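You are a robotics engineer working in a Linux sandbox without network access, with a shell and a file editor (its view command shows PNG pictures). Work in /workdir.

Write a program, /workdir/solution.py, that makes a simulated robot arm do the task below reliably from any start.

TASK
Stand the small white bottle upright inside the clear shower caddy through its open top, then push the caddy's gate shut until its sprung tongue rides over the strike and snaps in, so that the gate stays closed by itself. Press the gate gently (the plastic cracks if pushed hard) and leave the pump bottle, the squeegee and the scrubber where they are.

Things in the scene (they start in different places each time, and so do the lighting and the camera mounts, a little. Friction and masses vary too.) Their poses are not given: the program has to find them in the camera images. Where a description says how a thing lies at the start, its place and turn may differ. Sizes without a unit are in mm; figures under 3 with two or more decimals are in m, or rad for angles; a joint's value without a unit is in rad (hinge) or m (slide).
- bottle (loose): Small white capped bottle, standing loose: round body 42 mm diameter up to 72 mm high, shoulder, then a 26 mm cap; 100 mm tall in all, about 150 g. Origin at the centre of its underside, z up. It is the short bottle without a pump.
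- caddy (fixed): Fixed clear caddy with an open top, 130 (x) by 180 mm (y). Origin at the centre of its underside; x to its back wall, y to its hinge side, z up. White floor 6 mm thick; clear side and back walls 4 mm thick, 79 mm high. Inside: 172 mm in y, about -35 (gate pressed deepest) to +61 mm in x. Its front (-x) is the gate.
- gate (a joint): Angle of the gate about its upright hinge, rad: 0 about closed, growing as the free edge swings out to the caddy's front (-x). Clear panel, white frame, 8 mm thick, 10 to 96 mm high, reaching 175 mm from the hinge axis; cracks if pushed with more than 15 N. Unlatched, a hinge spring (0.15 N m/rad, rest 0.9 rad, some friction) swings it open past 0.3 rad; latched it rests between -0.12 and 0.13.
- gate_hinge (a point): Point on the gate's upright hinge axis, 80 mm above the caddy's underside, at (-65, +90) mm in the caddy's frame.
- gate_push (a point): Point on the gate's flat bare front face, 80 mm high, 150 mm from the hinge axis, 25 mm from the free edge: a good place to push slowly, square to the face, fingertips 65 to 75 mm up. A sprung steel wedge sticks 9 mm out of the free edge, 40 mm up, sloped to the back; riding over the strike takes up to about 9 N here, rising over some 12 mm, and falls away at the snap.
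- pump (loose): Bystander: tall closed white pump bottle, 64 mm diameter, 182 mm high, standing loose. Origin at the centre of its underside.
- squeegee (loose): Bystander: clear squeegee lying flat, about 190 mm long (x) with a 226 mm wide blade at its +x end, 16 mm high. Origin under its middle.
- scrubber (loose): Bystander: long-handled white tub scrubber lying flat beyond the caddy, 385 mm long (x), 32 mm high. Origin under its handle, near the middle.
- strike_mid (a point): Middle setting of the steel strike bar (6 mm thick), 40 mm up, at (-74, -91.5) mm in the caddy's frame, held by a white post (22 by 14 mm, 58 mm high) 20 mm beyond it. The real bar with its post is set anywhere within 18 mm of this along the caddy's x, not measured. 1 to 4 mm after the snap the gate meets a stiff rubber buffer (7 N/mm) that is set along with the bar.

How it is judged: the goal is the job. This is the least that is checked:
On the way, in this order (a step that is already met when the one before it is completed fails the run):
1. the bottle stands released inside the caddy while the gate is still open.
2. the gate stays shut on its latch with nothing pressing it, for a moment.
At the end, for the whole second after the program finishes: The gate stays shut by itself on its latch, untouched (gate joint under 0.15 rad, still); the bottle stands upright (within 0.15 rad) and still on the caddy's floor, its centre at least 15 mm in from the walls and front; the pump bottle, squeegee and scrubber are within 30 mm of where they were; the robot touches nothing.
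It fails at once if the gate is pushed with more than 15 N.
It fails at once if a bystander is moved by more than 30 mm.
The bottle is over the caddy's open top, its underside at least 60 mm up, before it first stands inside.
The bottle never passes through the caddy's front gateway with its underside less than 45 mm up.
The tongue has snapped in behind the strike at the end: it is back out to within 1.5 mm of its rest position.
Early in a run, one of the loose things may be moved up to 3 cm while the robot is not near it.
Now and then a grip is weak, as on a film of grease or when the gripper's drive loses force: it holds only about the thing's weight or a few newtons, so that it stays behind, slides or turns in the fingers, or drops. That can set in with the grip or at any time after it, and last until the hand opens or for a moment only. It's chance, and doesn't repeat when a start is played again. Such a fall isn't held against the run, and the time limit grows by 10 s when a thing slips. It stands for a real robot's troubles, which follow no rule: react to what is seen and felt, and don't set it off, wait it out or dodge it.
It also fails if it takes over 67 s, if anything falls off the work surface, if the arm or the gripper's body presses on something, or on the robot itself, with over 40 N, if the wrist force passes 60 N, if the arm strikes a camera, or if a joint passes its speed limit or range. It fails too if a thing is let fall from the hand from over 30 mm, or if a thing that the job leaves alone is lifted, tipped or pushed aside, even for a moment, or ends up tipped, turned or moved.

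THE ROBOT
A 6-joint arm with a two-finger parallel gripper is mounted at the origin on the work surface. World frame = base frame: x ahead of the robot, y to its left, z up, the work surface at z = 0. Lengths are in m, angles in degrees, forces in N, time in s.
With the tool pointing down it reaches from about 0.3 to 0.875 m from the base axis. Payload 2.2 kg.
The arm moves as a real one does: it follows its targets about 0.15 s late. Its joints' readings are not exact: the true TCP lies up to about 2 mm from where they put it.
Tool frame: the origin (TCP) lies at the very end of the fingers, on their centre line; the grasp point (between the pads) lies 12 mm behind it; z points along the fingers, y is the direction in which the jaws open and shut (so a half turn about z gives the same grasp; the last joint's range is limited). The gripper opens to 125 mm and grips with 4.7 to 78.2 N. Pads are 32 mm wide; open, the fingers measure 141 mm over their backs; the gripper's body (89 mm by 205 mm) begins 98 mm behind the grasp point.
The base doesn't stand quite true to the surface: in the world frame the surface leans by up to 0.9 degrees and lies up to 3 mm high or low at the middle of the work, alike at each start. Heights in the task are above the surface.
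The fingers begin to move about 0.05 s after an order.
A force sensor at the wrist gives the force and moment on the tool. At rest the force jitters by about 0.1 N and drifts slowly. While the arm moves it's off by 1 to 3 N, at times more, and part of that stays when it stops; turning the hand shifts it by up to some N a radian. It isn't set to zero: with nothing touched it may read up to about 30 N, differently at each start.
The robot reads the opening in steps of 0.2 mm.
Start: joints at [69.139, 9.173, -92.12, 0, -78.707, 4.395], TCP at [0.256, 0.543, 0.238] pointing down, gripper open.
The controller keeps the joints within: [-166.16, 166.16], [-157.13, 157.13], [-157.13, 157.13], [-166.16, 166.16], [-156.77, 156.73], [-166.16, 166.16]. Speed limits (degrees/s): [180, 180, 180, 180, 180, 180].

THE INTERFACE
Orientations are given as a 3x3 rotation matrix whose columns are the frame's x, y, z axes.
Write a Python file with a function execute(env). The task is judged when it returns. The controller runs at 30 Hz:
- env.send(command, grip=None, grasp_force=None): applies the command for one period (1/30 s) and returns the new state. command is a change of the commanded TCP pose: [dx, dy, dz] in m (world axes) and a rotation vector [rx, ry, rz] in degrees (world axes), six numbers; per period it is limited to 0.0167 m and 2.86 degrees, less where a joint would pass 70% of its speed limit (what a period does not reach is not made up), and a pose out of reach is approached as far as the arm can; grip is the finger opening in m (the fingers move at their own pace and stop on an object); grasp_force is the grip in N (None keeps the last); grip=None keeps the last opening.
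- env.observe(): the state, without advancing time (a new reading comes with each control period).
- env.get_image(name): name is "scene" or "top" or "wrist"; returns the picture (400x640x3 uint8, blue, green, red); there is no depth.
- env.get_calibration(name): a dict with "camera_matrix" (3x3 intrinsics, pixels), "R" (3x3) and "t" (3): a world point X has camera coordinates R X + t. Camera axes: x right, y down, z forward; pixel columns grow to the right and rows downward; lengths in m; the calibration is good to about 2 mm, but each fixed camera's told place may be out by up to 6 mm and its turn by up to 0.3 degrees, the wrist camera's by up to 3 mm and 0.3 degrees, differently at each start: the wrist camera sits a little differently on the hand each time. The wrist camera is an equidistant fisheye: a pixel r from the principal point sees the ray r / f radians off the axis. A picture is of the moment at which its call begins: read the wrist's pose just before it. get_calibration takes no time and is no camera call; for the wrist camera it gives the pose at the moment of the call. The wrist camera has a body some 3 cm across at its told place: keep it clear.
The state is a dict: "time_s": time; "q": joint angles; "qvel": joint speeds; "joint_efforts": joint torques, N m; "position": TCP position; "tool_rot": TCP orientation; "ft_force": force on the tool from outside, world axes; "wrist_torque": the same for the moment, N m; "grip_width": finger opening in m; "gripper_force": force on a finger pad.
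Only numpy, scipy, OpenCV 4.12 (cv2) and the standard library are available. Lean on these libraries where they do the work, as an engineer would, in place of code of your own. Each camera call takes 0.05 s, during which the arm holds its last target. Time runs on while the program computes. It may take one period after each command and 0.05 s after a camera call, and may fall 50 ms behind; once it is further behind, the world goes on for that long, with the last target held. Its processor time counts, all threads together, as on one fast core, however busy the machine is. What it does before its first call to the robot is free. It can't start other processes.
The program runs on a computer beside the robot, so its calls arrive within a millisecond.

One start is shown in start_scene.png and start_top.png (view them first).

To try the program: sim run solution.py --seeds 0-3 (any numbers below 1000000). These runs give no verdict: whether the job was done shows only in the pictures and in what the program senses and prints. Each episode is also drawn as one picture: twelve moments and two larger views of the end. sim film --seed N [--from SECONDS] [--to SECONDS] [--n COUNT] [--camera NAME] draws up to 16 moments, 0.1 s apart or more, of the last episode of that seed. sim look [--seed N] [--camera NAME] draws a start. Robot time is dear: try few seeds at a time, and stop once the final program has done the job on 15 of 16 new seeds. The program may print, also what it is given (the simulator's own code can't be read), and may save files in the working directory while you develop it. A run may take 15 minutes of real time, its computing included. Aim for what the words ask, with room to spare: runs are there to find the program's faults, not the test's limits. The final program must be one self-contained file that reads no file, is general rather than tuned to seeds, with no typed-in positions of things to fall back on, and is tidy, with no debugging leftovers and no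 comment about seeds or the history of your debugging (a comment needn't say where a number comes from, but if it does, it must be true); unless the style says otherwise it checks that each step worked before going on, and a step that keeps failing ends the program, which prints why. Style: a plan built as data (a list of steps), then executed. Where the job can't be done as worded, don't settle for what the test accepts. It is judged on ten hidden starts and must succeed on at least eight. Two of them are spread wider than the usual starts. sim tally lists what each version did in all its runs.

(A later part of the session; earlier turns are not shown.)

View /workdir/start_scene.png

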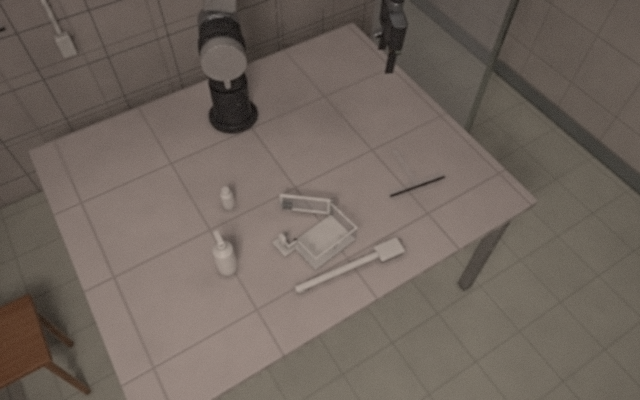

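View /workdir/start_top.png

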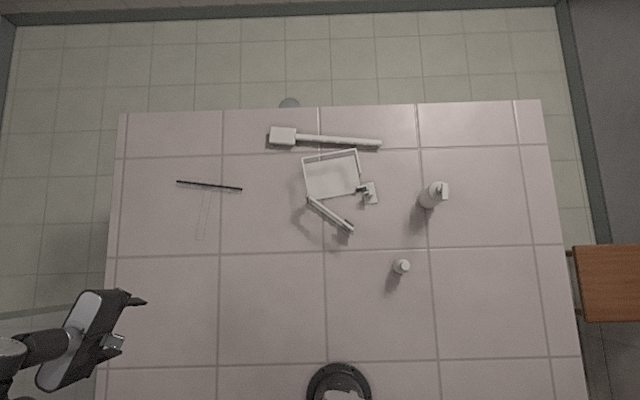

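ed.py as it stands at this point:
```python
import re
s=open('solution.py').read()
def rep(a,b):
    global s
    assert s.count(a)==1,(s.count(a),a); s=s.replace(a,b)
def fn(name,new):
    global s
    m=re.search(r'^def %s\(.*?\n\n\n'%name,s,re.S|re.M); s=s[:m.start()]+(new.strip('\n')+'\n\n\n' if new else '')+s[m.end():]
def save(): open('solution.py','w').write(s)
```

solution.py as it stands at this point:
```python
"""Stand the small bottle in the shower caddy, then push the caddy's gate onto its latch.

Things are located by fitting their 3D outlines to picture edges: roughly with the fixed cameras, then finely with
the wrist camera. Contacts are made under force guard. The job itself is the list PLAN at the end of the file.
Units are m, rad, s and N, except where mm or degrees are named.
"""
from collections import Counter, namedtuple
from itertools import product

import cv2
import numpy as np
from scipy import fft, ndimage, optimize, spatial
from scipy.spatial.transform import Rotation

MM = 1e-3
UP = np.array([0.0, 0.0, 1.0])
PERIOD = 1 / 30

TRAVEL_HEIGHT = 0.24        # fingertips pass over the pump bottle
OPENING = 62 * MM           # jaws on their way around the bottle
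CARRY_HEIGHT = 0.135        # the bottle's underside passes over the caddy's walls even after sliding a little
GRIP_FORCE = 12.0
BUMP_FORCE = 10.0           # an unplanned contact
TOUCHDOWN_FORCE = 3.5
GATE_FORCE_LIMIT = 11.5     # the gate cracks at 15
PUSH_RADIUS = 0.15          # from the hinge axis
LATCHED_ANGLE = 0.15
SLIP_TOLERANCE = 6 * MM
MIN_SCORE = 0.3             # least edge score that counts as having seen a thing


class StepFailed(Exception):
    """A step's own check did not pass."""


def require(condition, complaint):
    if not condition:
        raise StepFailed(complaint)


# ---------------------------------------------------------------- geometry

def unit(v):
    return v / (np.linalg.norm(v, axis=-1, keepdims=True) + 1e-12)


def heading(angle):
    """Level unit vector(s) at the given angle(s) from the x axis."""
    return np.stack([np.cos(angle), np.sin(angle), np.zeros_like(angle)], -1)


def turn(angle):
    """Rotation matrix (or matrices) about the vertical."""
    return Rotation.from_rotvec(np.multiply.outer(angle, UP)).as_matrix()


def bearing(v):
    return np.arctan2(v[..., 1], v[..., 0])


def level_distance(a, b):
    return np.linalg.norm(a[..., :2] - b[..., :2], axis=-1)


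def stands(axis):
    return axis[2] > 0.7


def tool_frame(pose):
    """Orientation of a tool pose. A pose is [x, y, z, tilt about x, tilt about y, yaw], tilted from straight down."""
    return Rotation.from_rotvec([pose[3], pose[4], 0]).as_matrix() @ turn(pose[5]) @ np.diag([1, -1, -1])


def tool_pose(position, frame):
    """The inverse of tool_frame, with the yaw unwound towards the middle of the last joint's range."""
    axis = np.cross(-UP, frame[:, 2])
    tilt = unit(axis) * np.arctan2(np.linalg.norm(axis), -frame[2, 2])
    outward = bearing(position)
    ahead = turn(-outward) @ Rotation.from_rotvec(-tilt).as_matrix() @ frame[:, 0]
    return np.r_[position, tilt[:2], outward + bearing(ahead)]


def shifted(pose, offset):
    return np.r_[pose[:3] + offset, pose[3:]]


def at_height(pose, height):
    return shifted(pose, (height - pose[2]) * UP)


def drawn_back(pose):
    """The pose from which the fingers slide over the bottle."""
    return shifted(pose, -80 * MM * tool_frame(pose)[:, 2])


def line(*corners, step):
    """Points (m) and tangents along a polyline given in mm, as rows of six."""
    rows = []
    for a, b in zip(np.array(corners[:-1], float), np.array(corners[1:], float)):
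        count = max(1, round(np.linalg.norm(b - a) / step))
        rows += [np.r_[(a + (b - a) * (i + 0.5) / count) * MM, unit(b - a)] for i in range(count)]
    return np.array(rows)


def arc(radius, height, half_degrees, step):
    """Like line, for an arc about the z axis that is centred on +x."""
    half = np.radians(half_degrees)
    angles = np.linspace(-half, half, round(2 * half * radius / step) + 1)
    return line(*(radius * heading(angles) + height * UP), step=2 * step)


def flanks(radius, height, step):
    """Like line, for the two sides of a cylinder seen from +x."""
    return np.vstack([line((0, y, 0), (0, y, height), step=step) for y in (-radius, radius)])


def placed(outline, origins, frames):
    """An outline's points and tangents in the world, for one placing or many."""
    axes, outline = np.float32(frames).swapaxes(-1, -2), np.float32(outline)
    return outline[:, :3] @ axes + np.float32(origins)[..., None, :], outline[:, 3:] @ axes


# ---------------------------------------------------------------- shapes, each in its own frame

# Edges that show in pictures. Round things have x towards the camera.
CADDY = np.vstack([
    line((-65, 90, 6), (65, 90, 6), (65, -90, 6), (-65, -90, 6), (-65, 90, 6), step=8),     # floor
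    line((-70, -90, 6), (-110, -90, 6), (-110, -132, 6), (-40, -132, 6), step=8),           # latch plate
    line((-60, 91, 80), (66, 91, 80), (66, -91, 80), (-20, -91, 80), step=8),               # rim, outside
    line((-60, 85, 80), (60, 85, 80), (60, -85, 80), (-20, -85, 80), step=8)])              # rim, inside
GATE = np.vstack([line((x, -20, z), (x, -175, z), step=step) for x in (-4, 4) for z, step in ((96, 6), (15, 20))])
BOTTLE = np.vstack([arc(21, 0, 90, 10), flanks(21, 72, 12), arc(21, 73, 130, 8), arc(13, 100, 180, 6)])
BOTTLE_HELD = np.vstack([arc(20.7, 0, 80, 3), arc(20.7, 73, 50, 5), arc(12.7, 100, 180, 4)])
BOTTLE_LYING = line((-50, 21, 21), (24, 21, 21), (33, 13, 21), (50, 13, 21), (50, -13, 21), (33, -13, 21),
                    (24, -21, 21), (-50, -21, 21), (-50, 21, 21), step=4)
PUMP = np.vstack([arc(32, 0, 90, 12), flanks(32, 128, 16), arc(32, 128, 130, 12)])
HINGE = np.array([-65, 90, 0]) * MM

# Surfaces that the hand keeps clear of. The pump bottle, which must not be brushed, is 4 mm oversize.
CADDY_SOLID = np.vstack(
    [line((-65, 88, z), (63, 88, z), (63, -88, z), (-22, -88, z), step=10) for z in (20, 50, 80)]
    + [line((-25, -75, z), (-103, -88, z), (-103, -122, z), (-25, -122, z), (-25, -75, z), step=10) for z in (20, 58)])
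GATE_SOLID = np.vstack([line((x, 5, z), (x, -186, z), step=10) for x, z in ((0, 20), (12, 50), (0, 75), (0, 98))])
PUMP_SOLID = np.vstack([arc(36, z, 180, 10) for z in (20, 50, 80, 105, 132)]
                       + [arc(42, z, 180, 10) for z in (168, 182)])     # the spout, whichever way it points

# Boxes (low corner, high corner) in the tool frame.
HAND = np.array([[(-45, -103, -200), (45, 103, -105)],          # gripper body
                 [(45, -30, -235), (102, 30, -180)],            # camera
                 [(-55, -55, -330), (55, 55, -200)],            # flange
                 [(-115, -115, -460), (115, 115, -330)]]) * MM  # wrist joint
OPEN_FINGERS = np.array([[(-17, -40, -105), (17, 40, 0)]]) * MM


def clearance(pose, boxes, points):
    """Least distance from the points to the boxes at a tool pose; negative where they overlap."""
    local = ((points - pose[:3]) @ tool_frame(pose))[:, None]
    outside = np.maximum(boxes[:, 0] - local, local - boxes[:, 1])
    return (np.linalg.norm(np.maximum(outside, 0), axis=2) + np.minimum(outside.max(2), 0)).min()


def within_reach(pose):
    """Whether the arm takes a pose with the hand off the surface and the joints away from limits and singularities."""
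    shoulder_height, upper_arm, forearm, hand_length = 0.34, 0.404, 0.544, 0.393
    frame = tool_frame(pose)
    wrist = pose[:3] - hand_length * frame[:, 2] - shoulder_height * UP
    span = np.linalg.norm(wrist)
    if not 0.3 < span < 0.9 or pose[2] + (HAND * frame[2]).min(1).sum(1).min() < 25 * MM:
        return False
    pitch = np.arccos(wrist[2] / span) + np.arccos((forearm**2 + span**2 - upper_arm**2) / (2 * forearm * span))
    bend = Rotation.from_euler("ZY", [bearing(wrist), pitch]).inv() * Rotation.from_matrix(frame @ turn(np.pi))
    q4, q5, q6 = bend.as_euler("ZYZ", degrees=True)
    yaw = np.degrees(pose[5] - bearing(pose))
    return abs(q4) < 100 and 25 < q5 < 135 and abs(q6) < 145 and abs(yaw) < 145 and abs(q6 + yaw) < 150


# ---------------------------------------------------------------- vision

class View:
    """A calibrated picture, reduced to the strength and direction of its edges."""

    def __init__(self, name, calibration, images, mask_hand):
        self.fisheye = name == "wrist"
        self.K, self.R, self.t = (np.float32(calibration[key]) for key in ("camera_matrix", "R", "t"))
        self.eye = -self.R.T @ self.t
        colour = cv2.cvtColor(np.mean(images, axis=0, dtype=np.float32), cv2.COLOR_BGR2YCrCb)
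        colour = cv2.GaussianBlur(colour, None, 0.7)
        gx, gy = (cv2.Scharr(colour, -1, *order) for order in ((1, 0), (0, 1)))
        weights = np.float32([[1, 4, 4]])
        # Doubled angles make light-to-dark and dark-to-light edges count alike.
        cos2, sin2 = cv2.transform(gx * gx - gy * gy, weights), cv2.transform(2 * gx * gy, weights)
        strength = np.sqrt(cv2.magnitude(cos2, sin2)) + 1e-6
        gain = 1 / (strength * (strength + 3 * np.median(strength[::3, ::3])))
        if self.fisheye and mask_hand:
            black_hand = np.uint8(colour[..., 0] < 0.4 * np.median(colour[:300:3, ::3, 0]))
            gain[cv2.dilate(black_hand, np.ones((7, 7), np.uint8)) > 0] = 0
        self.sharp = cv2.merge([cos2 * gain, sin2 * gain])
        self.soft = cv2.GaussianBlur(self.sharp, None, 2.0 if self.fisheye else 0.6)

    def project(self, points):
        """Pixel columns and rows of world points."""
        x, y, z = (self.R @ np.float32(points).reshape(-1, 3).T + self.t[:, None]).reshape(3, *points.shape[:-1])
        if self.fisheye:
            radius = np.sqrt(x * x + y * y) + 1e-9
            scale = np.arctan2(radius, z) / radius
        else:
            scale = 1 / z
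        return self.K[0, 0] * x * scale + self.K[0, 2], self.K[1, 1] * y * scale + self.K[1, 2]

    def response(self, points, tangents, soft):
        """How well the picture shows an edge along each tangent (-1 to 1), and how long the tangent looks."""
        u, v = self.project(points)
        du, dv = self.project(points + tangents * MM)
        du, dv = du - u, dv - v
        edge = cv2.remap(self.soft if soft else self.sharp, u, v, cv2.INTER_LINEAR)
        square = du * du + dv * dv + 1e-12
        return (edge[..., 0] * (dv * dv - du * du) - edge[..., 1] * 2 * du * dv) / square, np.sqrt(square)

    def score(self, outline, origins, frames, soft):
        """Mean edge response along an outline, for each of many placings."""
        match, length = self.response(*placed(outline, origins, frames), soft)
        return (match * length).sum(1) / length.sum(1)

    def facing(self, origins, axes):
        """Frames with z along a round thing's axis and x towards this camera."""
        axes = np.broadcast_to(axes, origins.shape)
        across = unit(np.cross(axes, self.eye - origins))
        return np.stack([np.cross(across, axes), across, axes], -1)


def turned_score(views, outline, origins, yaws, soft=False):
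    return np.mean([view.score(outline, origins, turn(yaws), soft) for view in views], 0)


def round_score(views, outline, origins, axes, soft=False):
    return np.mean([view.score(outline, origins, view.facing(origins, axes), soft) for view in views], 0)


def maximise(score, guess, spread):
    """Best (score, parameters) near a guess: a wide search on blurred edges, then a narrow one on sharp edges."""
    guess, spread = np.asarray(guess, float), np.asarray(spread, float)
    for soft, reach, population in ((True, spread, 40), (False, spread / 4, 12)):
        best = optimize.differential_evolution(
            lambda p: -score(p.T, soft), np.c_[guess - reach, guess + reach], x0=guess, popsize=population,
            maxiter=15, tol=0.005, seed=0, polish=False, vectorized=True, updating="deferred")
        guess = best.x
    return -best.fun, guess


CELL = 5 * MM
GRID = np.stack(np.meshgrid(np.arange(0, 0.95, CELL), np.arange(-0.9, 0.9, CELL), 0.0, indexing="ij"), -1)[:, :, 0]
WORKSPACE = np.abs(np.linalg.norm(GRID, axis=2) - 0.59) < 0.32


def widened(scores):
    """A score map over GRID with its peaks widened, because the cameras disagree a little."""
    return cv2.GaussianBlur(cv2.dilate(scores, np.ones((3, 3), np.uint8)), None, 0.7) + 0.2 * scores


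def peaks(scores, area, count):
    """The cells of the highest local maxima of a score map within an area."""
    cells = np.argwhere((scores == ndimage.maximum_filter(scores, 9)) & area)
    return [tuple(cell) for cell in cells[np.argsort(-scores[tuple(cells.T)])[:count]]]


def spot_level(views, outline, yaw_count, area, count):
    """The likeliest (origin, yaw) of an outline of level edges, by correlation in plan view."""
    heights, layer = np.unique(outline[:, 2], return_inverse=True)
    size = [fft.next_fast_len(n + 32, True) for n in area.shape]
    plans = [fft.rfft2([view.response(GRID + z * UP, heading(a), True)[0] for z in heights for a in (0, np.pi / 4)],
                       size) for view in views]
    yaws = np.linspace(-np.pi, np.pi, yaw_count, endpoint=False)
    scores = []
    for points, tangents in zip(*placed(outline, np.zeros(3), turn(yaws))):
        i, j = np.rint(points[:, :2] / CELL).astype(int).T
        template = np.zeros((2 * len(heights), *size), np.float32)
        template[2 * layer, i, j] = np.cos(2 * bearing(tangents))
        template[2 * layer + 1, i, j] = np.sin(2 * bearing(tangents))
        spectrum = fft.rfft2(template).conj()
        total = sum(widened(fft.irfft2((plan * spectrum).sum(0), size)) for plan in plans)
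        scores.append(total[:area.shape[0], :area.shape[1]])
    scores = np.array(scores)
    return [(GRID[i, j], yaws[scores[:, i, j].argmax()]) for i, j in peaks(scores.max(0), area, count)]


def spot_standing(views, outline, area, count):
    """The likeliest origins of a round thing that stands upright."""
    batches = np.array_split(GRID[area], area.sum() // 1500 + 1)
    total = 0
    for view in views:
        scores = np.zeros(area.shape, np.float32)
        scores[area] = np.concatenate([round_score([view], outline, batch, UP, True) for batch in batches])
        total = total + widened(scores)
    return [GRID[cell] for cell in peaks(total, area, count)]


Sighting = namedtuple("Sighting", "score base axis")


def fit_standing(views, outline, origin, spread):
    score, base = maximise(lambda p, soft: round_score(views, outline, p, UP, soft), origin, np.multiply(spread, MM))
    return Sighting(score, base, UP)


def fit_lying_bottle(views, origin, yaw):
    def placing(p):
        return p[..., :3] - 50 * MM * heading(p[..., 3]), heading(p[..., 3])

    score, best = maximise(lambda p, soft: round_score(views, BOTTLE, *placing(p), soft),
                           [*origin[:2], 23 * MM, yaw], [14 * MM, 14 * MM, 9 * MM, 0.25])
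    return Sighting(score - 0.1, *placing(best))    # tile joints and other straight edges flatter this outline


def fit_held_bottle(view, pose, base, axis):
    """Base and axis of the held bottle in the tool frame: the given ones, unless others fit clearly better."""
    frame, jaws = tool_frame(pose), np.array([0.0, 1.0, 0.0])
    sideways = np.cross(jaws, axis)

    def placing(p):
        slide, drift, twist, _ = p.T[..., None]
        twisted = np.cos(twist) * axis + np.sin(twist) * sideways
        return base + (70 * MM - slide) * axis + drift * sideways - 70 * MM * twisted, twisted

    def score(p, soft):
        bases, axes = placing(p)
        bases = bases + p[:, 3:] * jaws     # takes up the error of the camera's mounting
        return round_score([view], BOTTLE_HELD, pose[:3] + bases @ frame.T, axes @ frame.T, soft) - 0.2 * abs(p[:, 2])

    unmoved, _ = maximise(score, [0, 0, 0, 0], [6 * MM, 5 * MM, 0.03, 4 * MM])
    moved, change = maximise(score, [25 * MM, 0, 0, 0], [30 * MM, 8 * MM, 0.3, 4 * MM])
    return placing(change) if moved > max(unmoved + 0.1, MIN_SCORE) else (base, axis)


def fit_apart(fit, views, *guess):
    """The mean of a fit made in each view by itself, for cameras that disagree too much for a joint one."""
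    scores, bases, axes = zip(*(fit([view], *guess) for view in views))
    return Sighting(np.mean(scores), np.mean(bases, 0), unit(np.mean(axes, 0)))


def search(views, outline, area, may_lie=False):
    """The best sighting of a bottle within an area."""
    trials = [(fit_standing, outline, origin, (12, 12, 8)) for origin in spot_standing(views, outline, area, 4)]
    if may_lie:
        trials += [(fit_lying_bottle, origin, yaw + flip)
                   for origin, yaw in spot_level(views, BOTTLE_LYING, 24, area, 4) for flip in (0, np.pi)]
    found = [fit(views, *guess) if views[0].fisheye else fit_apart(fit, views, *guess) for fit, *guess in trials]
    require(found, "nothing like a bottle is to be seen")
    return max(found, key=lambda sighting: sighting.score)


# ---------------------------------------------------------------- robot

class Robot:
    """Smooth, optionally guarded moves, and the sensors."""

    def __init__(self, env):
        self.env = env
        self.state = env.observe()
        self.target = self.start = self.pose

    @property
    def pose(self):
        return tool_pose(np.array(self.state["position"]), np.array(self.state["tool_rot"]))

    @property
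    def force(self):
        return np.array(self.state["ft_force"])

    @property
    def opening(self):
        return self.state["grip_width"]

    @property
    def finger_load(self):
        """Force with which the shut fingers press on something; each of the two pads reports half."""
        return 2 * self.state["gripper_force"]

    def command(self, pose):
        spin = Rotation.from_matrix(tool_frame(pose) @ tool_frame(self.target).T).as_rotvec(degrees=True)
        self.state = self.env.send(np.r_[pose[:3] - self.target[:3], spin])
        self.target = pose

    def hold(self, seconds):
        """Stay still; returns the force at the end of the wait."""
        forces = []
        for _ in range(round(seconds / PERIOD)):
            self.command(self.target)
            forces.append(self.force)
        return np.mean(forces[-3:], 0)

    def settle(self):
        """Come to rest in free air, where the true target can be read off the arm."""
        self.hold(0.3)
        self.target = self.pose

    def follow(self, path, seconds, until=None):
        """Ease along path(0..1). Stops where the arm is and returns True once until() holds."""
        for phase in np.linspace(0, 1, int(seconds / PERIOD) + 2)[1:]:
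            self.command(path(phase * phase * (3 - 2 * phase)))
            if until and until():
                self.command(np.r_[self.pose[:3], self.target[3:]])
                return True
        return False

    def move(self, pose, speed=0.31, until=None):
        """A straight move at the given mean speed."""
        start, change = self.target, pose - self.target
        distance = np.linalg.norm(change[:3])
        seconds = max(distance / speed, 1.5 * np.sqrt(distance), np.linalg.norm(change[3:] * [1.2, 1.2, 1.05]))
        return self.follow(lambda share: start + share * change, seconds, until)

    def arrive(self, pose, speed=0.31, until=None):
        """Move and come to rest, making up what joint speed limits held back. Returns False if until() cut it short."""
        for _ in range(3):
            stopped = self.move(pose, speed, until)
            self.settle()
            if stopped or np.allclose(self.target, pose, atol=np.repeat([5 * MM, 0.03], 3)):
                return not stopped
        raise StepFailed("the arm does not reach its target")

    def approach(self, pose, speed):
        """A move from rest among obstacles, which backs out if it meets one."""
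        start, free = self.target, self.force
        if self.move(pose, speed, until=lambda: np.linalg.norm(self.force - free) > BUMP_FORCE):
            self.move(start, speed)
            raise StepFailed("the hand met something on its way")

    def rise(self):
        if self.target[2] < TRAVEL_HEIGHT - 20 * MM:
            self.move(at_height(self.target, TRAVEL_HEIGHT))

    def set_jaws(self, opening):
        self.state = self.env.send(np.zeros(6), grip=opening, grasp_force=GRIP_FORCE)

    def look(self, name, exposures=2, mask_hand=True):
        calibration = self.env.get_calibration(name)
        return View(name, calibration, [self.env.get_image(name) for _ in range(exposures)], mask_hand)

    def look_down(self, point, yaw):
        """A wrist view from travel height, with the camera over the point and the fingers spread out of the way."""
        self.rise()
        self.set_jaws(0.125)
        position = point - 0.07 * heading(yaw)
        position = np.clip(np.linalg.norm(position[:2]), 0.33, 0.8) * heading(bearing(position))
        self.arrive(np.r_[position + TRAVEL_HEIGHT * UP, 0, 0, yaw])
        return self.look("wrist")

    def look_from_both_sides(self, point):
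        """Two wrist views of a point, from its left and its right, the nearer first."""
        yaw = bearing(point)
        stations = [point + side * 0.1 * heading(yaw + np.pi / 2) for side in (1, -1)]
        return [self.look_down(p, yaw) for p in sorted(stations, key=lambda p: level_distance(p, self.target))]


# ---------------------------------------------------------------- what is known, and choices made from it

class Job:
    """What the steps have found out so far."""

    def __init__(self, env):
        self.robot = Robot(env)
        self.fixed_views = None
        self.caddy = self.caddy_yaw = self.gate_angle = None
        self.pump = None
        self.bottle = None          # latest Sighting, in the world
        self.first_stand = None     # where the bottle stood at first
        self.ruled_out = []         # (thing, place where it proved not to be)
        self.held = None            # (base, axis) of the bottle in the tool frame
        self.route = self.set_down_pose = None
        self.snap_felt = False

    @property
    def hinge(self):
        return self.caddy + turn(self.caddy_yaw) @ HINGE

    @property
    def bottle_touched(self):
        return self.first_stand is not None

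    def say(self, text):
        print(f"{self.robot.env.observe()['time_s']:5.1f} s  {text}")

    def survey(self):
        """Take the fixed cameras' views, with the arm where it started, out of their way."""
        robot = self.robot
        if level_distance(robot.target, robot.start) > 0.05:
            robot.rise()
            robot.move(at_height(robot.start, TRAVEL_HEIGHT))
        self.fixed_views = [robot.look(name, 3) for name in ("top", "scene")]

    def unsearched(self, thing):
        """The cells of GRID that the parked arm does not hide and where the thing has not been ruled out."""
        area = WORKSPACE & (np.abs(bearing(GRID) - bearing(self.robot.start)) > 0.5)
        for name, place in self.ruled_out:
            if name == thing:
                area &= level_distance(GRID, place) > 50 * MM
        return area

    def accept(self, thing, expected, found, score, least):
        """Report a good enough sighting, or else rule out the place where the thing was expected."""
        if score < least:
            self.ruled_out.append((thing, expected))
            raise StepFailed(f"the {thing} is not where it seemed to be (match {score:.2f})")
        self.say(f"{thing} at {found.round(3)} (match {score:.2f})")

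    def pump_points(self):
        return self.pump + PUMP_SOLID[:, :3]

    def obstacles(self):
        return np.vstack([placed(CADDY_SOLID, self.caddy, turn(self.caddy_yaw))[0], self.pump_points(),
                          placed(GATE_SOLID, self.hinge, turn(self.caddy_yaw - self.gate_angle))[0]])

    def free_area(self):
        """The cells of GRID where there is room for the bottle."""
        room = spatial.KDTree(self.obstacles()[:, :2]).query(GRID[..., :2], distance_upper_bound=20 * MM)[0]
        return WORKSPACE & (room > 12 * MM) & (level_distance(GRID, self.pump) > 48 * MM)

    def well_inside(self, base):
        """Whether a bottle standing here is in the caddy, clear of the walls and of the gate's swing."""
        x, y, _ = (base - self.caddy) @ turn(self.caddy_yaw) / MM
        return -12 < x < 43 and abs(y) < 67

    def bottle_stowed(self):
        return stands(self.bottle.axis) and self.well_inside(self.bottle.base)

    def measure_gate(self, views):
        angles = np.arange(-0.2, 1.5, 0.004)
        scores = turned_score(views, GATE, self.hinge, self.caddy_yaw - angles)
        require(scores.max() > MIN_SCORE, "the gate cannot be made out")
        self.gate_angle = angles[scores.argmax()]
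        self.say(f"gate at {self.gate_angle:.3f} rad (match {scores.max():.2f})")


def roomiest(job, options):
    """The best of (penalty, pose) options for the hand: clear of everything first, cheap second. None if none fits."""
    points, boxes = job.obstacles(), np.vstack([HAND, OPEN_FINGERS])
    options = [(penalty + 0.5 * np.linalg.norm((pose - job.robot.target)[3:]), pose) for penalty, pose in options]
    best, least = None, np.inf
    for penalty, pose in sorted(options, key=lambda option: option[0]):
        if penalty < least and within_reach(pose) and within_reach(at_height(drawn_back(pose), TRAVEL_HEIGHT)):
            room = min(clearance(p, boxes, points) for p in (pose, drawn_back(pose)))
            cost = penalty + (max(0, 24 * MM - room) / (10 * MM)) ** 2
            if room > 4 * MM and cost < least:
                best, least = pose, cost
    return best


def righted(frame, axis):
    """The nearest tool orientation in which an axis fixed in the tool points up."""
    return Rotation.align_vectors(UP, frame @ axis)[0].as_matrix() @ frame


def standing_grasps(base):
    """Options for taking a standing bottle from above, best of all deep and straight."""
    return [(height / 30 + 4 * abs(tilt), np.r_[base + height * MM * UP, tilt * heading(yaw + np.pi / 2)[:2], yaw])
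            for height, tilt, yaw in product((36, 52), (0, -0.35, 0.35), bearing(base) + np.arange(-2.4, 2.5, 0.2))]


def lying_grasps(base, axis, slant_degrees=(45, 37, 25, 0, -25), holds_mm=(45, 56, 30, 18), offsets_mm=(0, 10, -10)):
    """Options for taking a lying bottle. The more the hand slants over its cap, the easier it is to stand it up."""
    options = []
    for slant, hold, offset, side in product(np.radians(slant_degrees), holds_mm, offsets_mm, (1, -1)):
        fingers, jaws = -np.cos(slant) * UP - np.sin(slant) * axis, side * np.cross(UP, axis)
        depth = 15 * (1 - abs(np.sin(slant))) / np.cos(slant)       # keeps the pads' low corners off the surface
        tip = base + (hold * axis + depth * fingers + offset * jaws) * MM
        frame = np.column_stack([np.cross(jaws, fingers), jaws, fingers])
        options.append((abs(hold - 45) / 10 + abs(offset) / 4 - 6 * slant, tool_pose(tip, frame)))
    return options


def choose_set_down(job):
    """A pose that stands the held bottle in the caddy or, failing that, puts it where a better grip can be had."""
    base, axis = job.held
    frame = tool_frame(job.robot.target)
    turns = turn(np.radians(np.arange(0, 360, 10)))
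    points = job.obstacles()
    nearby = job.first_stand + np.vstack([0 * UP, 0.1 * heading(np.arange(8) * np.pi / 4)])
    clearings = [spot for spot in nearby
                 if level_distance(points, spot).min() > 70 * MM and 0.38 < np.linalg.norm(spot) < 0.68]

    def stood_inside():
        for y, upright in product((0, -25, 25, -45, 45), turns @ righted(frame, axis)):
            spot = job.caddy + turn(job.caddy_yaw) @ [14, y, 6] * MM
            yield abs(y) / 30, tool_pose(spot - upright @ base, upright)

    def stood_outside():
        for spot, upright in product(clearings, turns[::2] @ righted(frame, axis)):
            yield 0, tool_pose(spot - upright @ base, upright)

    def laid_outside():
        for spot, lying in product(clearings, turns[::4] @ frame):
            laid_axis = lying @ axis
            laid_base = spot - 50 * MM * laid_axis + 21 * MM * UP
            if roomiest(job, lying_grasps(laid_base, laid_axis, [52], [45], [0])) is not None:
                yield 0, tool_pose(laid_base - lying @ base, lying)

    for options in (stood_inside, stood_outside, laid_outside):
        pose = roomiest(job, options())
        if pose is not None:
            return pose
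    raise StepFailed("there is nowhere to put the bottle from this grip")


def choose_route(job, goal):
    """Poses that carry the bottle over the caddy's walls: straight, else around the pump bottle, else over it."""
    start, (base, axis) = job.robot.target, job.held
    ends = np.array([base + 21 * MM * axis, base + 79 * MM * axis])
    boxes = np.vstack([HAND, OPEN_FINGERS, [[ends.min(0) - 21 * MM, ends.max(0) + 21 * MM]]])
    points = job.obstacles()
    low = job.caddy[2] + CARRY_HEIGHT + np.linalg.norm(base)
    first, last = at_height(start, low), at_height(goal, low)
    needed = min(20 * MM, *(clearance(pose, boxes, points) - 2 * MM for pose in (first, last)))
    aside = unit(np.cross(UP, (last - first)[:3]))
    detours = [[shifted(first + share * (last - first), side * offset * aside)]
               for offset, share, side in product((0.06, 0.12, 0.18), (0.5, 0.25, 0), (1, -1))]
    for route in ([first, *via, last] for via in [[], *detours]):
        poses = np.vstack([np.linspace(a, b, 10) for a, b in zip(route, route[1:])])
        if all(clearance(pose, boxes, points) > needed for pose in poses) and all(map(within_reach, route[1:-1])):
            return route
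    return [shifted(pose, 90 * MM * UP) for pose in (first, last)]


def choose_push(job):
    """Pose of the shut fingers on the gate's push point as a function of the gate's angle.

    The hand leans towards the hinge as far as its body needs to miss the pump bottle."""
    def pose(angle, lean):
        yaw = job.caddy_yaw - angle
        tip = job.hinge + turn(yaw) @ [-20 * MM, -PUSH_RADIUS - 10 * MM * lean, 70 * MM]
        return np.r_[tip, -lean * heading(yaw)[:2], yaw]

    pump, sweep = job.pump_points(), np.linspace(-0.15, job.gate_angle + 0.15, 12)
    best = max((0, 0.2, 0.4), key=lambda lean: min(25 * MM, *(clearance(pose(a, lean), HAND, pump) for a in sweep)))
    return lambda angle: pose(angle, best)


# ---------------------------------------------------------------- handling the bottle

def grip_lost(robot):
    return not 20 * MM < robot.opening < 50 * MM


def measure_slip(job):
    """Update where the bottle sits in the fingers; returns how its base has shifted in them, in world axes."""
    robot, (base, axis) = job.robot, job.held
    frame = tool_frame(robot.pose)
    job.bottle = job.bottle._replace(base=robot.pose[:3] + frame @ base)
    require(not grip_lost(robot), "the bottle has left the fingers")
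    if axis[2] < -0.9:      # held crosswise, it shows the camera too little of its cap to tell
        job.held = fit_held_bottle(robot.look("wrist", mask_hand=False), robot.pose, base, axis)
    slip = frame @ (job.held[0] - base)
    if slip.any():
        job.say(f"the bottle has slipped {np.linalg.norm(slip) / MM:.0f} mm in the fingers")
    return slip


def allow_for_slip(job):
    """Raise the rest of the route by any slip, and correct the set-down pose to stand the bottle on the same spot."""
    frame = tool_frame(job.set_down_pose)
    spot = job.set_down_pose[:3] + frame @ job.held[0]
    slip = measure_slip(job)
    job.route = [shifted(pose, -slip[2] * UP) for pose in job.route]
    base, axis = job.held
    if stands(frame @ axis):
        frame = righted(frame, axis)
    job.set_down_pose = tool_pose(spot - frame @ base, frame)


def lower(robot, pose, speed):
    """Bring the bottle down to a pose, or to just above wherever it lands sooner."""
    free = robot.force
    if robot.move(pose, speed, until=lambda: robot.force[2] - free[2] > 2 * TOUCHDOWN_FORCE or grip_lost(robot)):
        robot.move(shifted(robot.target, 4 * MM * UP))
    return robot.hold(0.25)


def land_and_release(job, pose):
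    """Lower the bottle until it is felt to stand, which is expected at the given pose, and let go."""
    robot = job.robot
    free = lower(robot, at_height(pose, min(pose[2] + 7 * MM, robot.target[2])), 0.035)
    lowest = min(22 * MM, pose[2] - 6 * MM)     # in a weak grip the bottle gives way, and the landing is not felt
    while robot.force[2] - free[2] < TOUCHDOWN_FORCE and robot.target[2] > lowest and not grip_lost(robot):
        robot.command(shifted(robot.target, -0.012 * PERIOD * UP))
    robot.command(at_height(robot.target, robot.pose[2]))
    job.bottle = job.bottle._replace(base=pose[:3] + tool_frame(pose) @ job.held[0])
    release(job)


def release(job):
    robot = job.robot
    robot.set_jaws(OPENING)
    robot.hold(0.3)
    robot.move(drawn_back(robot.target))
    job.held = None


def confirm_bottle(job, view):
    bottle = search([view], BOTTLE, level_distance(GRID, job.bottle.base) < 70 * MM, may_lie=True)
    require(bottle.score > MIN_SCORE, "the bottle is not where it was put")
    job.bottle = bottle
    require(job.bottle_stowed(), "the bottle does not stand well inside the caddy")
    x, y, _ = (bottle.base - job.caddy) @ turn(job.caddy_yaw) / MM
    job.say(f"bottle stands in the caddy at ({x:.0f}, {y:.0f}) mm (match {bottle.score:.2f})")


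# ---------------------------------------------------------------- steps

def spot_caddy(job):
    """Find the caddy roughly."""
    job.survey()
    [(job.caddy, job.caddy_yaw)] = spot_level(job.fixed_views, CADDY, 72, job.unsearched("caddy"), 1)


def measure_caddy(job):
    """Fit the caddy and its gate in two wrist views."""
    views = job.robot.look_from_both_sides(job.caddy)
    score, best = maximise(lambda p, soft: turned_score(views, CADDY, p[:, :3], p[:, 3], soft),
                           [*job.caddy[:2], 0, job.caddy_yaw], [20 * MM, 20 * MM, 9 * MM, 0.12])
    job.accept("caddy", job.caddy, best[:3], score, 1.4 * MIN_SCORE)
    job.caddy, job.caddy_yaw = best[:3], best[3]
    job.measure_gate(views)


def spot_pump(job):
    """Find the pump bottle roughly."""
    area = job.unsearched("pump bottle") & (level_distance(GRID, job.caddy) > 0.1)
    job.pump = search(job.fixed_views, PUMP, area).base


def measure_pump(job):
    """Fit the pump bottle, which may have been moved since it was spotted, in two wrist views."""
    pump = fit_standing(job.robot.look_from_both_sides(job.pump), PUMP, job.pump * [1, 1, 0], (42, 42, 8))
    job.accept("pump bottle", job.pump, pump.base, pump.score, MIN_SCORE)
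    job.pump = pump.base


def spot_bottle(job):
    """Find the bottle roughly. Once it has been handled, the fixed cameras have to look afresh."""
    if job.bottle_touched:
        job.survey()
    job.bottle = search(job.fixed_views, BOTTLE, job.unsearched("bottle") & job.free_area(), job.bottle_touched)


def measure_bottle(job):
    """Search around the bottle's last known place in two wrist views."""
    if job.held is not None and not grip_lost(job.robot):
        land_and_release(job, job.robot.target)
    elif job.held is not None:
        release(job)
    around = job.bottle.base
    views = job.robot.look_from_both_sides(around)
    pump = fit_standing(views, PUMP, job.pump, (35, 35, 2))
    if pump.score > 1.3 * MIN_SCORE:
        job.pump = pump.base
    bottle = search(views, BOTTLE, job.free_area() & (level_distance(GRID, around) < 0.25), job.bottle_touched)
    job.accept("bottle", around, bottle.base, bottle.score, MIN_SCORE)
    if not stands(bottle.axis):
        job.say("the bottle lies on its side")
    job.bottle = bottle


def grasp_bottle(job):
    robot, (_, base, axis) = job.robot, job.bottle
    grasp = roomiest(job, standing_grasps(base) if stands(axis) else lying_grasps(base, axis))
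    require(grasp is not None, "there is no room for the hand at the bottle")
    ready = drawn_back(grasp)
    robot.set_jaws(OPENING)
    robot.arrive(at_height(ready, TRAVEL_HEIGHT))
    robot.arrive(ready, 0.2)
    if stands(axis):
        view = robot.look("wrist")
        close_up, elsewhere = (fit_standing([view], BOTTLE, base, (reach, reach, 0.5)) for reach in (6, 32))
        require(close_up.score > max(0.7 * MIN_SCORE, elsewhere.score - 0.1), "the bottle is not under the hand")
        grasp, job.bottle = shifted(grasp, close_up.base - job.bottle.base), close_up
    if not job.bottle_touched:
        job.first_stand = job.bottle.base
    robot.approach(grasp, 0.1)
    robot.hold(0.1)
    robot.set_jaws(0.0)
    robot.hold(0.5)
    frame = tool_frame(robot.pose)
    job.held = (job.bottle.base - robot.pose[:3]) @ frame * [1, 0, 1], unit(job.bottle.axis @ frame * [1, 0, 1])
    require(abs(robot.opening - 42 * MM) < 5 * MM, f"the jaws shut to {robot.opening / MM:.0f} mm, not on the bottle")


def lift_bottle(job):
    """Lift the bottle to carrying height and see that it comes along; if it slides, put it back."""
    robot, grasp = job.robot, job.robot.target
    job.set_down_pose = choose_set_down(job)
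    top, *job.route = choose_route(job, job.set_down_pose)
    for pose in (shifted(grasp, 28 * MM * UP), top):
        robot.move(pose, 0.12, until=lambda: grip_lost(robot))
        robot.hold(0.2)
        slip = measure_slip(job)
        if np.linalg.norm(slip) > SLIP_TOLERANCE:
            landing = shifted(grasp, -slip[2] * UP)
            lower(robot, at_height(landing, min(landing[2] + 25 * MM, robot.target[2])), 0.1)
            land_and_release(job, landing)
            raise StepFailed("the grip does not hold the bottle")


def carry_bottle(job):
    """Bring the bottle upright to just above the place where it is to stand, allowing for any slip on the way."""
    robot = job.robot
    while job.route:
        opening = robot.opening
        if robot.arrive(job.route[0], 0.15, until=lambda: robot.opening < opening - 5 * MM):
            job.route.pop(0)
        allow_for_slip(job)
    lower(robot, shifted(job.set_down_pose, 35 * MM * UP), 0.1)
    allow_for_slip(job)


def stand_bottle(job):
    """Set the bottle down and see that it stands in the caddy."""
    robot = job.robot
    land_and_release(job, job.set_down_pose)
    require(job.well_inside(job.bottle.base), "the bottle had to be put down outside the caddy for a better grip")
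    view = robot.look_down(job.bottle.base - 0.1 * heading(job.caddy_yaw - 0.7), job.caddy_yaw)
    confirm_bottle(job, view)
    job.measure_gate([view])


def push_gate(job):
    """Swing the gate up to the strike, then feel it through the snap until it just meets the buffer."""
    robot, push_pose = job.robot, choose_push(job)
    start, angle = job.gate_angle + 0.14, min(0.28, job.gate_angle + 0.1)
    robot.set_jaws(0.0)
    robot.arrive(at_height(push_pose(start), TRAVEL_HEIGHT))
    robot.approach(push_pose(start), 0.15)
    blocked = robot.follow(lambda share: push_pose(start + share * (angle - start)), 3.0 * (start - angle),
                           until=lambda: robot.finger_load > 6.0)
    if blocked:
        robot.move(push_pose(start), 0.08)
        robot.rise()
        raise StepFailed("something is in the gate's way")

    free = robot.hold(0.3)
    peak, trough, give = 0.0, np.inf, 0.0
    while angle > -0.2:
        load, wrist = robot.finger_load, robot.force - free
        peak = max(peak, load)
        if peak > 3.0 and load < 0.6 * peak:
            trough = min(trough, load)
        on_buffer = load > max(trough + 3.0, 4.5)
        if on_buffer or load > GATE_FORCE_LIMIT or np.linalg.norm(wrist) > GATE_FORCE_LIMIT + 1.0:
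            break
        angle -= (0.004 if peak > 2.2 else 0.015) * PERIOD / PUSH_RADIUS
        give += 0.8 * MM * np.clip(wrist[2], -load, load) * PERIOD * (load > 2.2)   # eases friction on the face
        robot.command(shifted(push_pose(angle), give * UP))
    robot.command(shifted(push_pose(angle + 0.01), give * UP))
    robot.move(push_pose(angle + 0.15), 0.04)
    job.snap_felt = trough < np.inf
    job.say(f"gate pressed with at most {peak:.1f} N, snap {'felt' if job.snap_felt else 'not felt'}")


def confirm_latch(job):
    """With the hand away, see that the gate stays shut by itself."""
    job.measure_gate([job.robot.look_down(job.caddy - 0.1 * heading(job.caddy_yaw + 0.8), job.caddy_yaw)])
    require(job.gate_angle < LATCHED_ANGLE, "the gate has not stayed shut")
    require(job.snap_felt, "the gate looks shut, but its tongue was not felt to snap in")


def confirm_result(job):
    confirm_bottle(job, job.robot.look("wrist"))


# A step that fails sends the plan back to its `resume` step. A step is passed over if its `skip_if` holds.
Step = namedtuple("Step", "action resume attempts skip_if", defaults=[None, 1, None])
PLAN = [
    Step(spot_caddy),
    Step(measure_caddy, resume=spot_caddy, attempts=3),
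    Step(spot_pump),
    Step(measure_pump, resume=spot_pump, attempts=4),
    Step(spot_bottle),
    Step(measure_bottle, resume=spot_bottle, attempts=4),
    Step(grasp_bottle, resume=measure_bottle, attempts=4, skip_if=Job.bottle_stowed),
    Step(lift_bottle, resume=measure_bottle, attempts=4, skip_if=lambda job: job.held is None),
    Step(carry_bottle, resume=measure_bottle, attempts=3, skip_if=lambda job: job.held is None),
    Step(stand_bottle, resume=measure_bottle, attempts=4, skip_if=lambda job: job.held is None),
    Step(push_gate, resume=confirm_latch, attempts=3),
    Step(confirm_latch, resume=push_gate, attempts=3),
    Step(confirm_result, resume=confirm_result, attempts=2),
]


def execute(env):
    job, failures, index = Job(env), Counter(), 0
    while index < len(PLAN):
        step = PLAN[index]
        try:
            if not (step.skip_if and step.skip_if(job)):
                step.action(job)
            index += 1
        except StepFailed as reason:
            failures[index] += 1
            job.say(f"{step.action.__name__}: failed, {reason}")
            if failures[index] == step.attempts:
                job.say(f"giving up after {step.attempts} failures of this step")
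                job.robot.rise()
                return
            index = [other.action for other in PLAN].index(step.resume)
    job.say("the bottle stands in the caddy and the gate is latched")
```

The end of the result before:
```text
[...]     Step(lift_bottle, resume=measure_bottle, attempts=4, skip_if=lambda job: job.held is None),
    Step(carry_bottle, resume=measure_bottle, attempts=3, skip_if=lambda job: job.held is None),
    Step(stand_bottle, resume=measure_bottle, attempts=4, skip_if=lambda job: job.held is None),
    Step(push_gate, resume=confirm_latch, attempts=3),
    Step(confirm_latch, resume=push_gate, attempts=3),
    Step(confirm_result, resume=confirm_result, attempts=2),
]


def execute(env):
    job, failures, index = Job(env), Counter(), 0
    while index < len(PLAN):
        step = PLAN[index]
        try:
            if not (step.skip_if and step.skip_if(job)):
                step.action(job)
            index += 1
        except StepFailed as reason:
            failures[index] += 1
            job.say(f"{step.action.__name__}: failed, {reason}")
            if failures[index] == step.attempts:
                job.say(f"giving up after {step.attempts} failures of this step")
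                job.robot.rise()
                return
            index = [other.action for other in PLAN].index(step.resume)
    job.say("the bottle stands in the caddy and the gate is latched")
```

```bash
cd /workdir; cat > e8.py <<'E'
from ed import *
rep('''        job.held = fit_held_bottle(robot.look("wrist", mask_hand=False), robot.pose, base, axis)
''','''        by_the_cap = robot.opening < 32 * MM
        guess = base - max(0, 86 * MM - base[2]) * axis if by_the_cap else base
        job.held = fit_held_bottle(robot.look("wrist", mask_hand=False), robot.pose, guess, axis)
''')
save()
E
python3 e8.py; sim run solution.py --seeds 100-103
```

```text
seed 100: ran (48.2 s, 1.87 s of it while the program computed)
  peaks (forces smoothed over 0.04 s; joint_speed as a share of its limit): {'wrist_N': 7.42, 'joint_speed': 0.49}
  printed:
      4.1 s  caddy at [0.582 0.086 0.   ] (match 0.62)
      4.1 s  gate at 1.044 rad (match 0.62)
      6.5 s  pump bottle at [ 0.441 -0.202 -0.002] (match 0.55)
      8.8 s  bottle at [ 0.516 -0.233 -0.002] (match 0.56)
     12.8 s  the bottle has slipped 16 mm in the fingers
     15.1 s  lift_bottle: failed, the grip does not hold the bottle
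     18.2 s  bottle at [ 0.517 -0.235 -0.001] (match 0.60)
     31.9 s  bottle stands in the caddy at (14, -1) mm (match 0.52)
     31.9 s  gate at 1.052 rad (match 0.77)
     45.1 s  gate pressed with at most 7.5 N, snap felt
     46.5 s  gate at -0.100 rad (match 0.72)
     46.9 s  bottle stands in the caddy at (17, 2) mm (match 0.59)
     46.9 s  the bottle stands in the caddy and the gate is latched
seed 101: ran (37.23 s, 1.69 s of it while the program computed)
  peaks (forces smoothed over 0.04 s; joint_speed as a share of its limit): {'wrist_N': 7.15, 'joint_speed': 0.45}
  printed:
      4.3 s  caddy at [ 0.634  0.029 -0.   ] (match 0.64)
      4.3 s  gate at 1.028 rad (match 0.60)
      6.7 s  pump bottle at [ 0.629 -0.303 -0.007] (match 0.53)
      9.3 s  bottle at [ 0.485 -0.242 -0.006] (match 0.51)
     22.9 s  bottle stands in the caddy at (18, -3) mm (match 0.59)
     22.9 s  gate at 1.028 rad (match 0.81)
     34.0 s  gate pressed with at most 7.3 N, snap felt
     35.4 s  gate at 0.040 rad (match 0.58)
     35.9 s  bottle stands in the caddy at (19, 1) mm (match 0.56)
     35.9 s  the bottle stands in the caddy and the gate is latched
seed 102: ran (38.42 s, 1.72 s of it while the program computed)
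  peaks (forces smoothed over 0.04 s; joint_speed as a share of its limit): {'wrist_N': 7.76, 'joint_speed': 0.44}
  printed:
      4.6 s  caddy at [ 0.709  0.011 -0.001] (match 0.80)
      4.6 s  gate at 0.992 rad (match 0.59)
      6.8 s  pump bottle at [ 0.638 -0.235 -0.005] (match 0.68)
      9.6 s  bottle at [ 0.416 -0.177 -0.004] (match 0.71)
     23.4 s  bottle stands in the caddy at (16, -2) mm (match 0.59)
     23.4 s  gate at 0.992 rad (match 0.86)
     35.4 s  gate pressed with at most 7.6 N, snap felt
     36.8 s  gate at -0.028 rad (match 0.87)
     37.1 s  bottle stands in the caddy at (17, 2) mm (match 0.67)
     37.1 s  the bottle stands in the caddy and the gate is latched
seed 103: ran (38.01 s, 1.61 s of it while the program computed)
  peaks (forces smoothed over 0.04 s; joint_speed as a share of its limit): {'wrist_N': 7.82, 'joint_speed': 0.42}
  printed:
      4.4 s  caddy at [ 0.636 -0.028 -0.   ] (match 0.66)
      4.4 s  gate at 0.752 rad (match 0.49)
      6.6 s  pump bottle at [ 0.588 -0.256 -0.003] (match 0.45)
      9.4 s  bottle at [ 0.369 -0.223 -0.004] (match 0.52)
     23.0 s  bottle stands in the caddy at (19, -5) mm (match 0.59)
     23.0 s  gate at 0.744 rad (match 0.78)
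     34.7 s  gate pressed with at most 7.7 N, snap felt
     36.1 s  gate at -0.068 rad (match 0.78)
     36.7 s  bottle stands in the caddy at (14, -4) mm (match 0.46)
     36.7 s  the bottle stands in the caddy and the gate is latched
seed 100 drawn, picture: /workdir/pics/film_26_100.png
seed 101 drawn, picture: /workdir/pics/film_26_101.png
seed 102 drawn, picture: /workdir/pics/film_26_102.png
seed 103 drawn, picture: /workdir/pics/film_26_103.png
4 run
```

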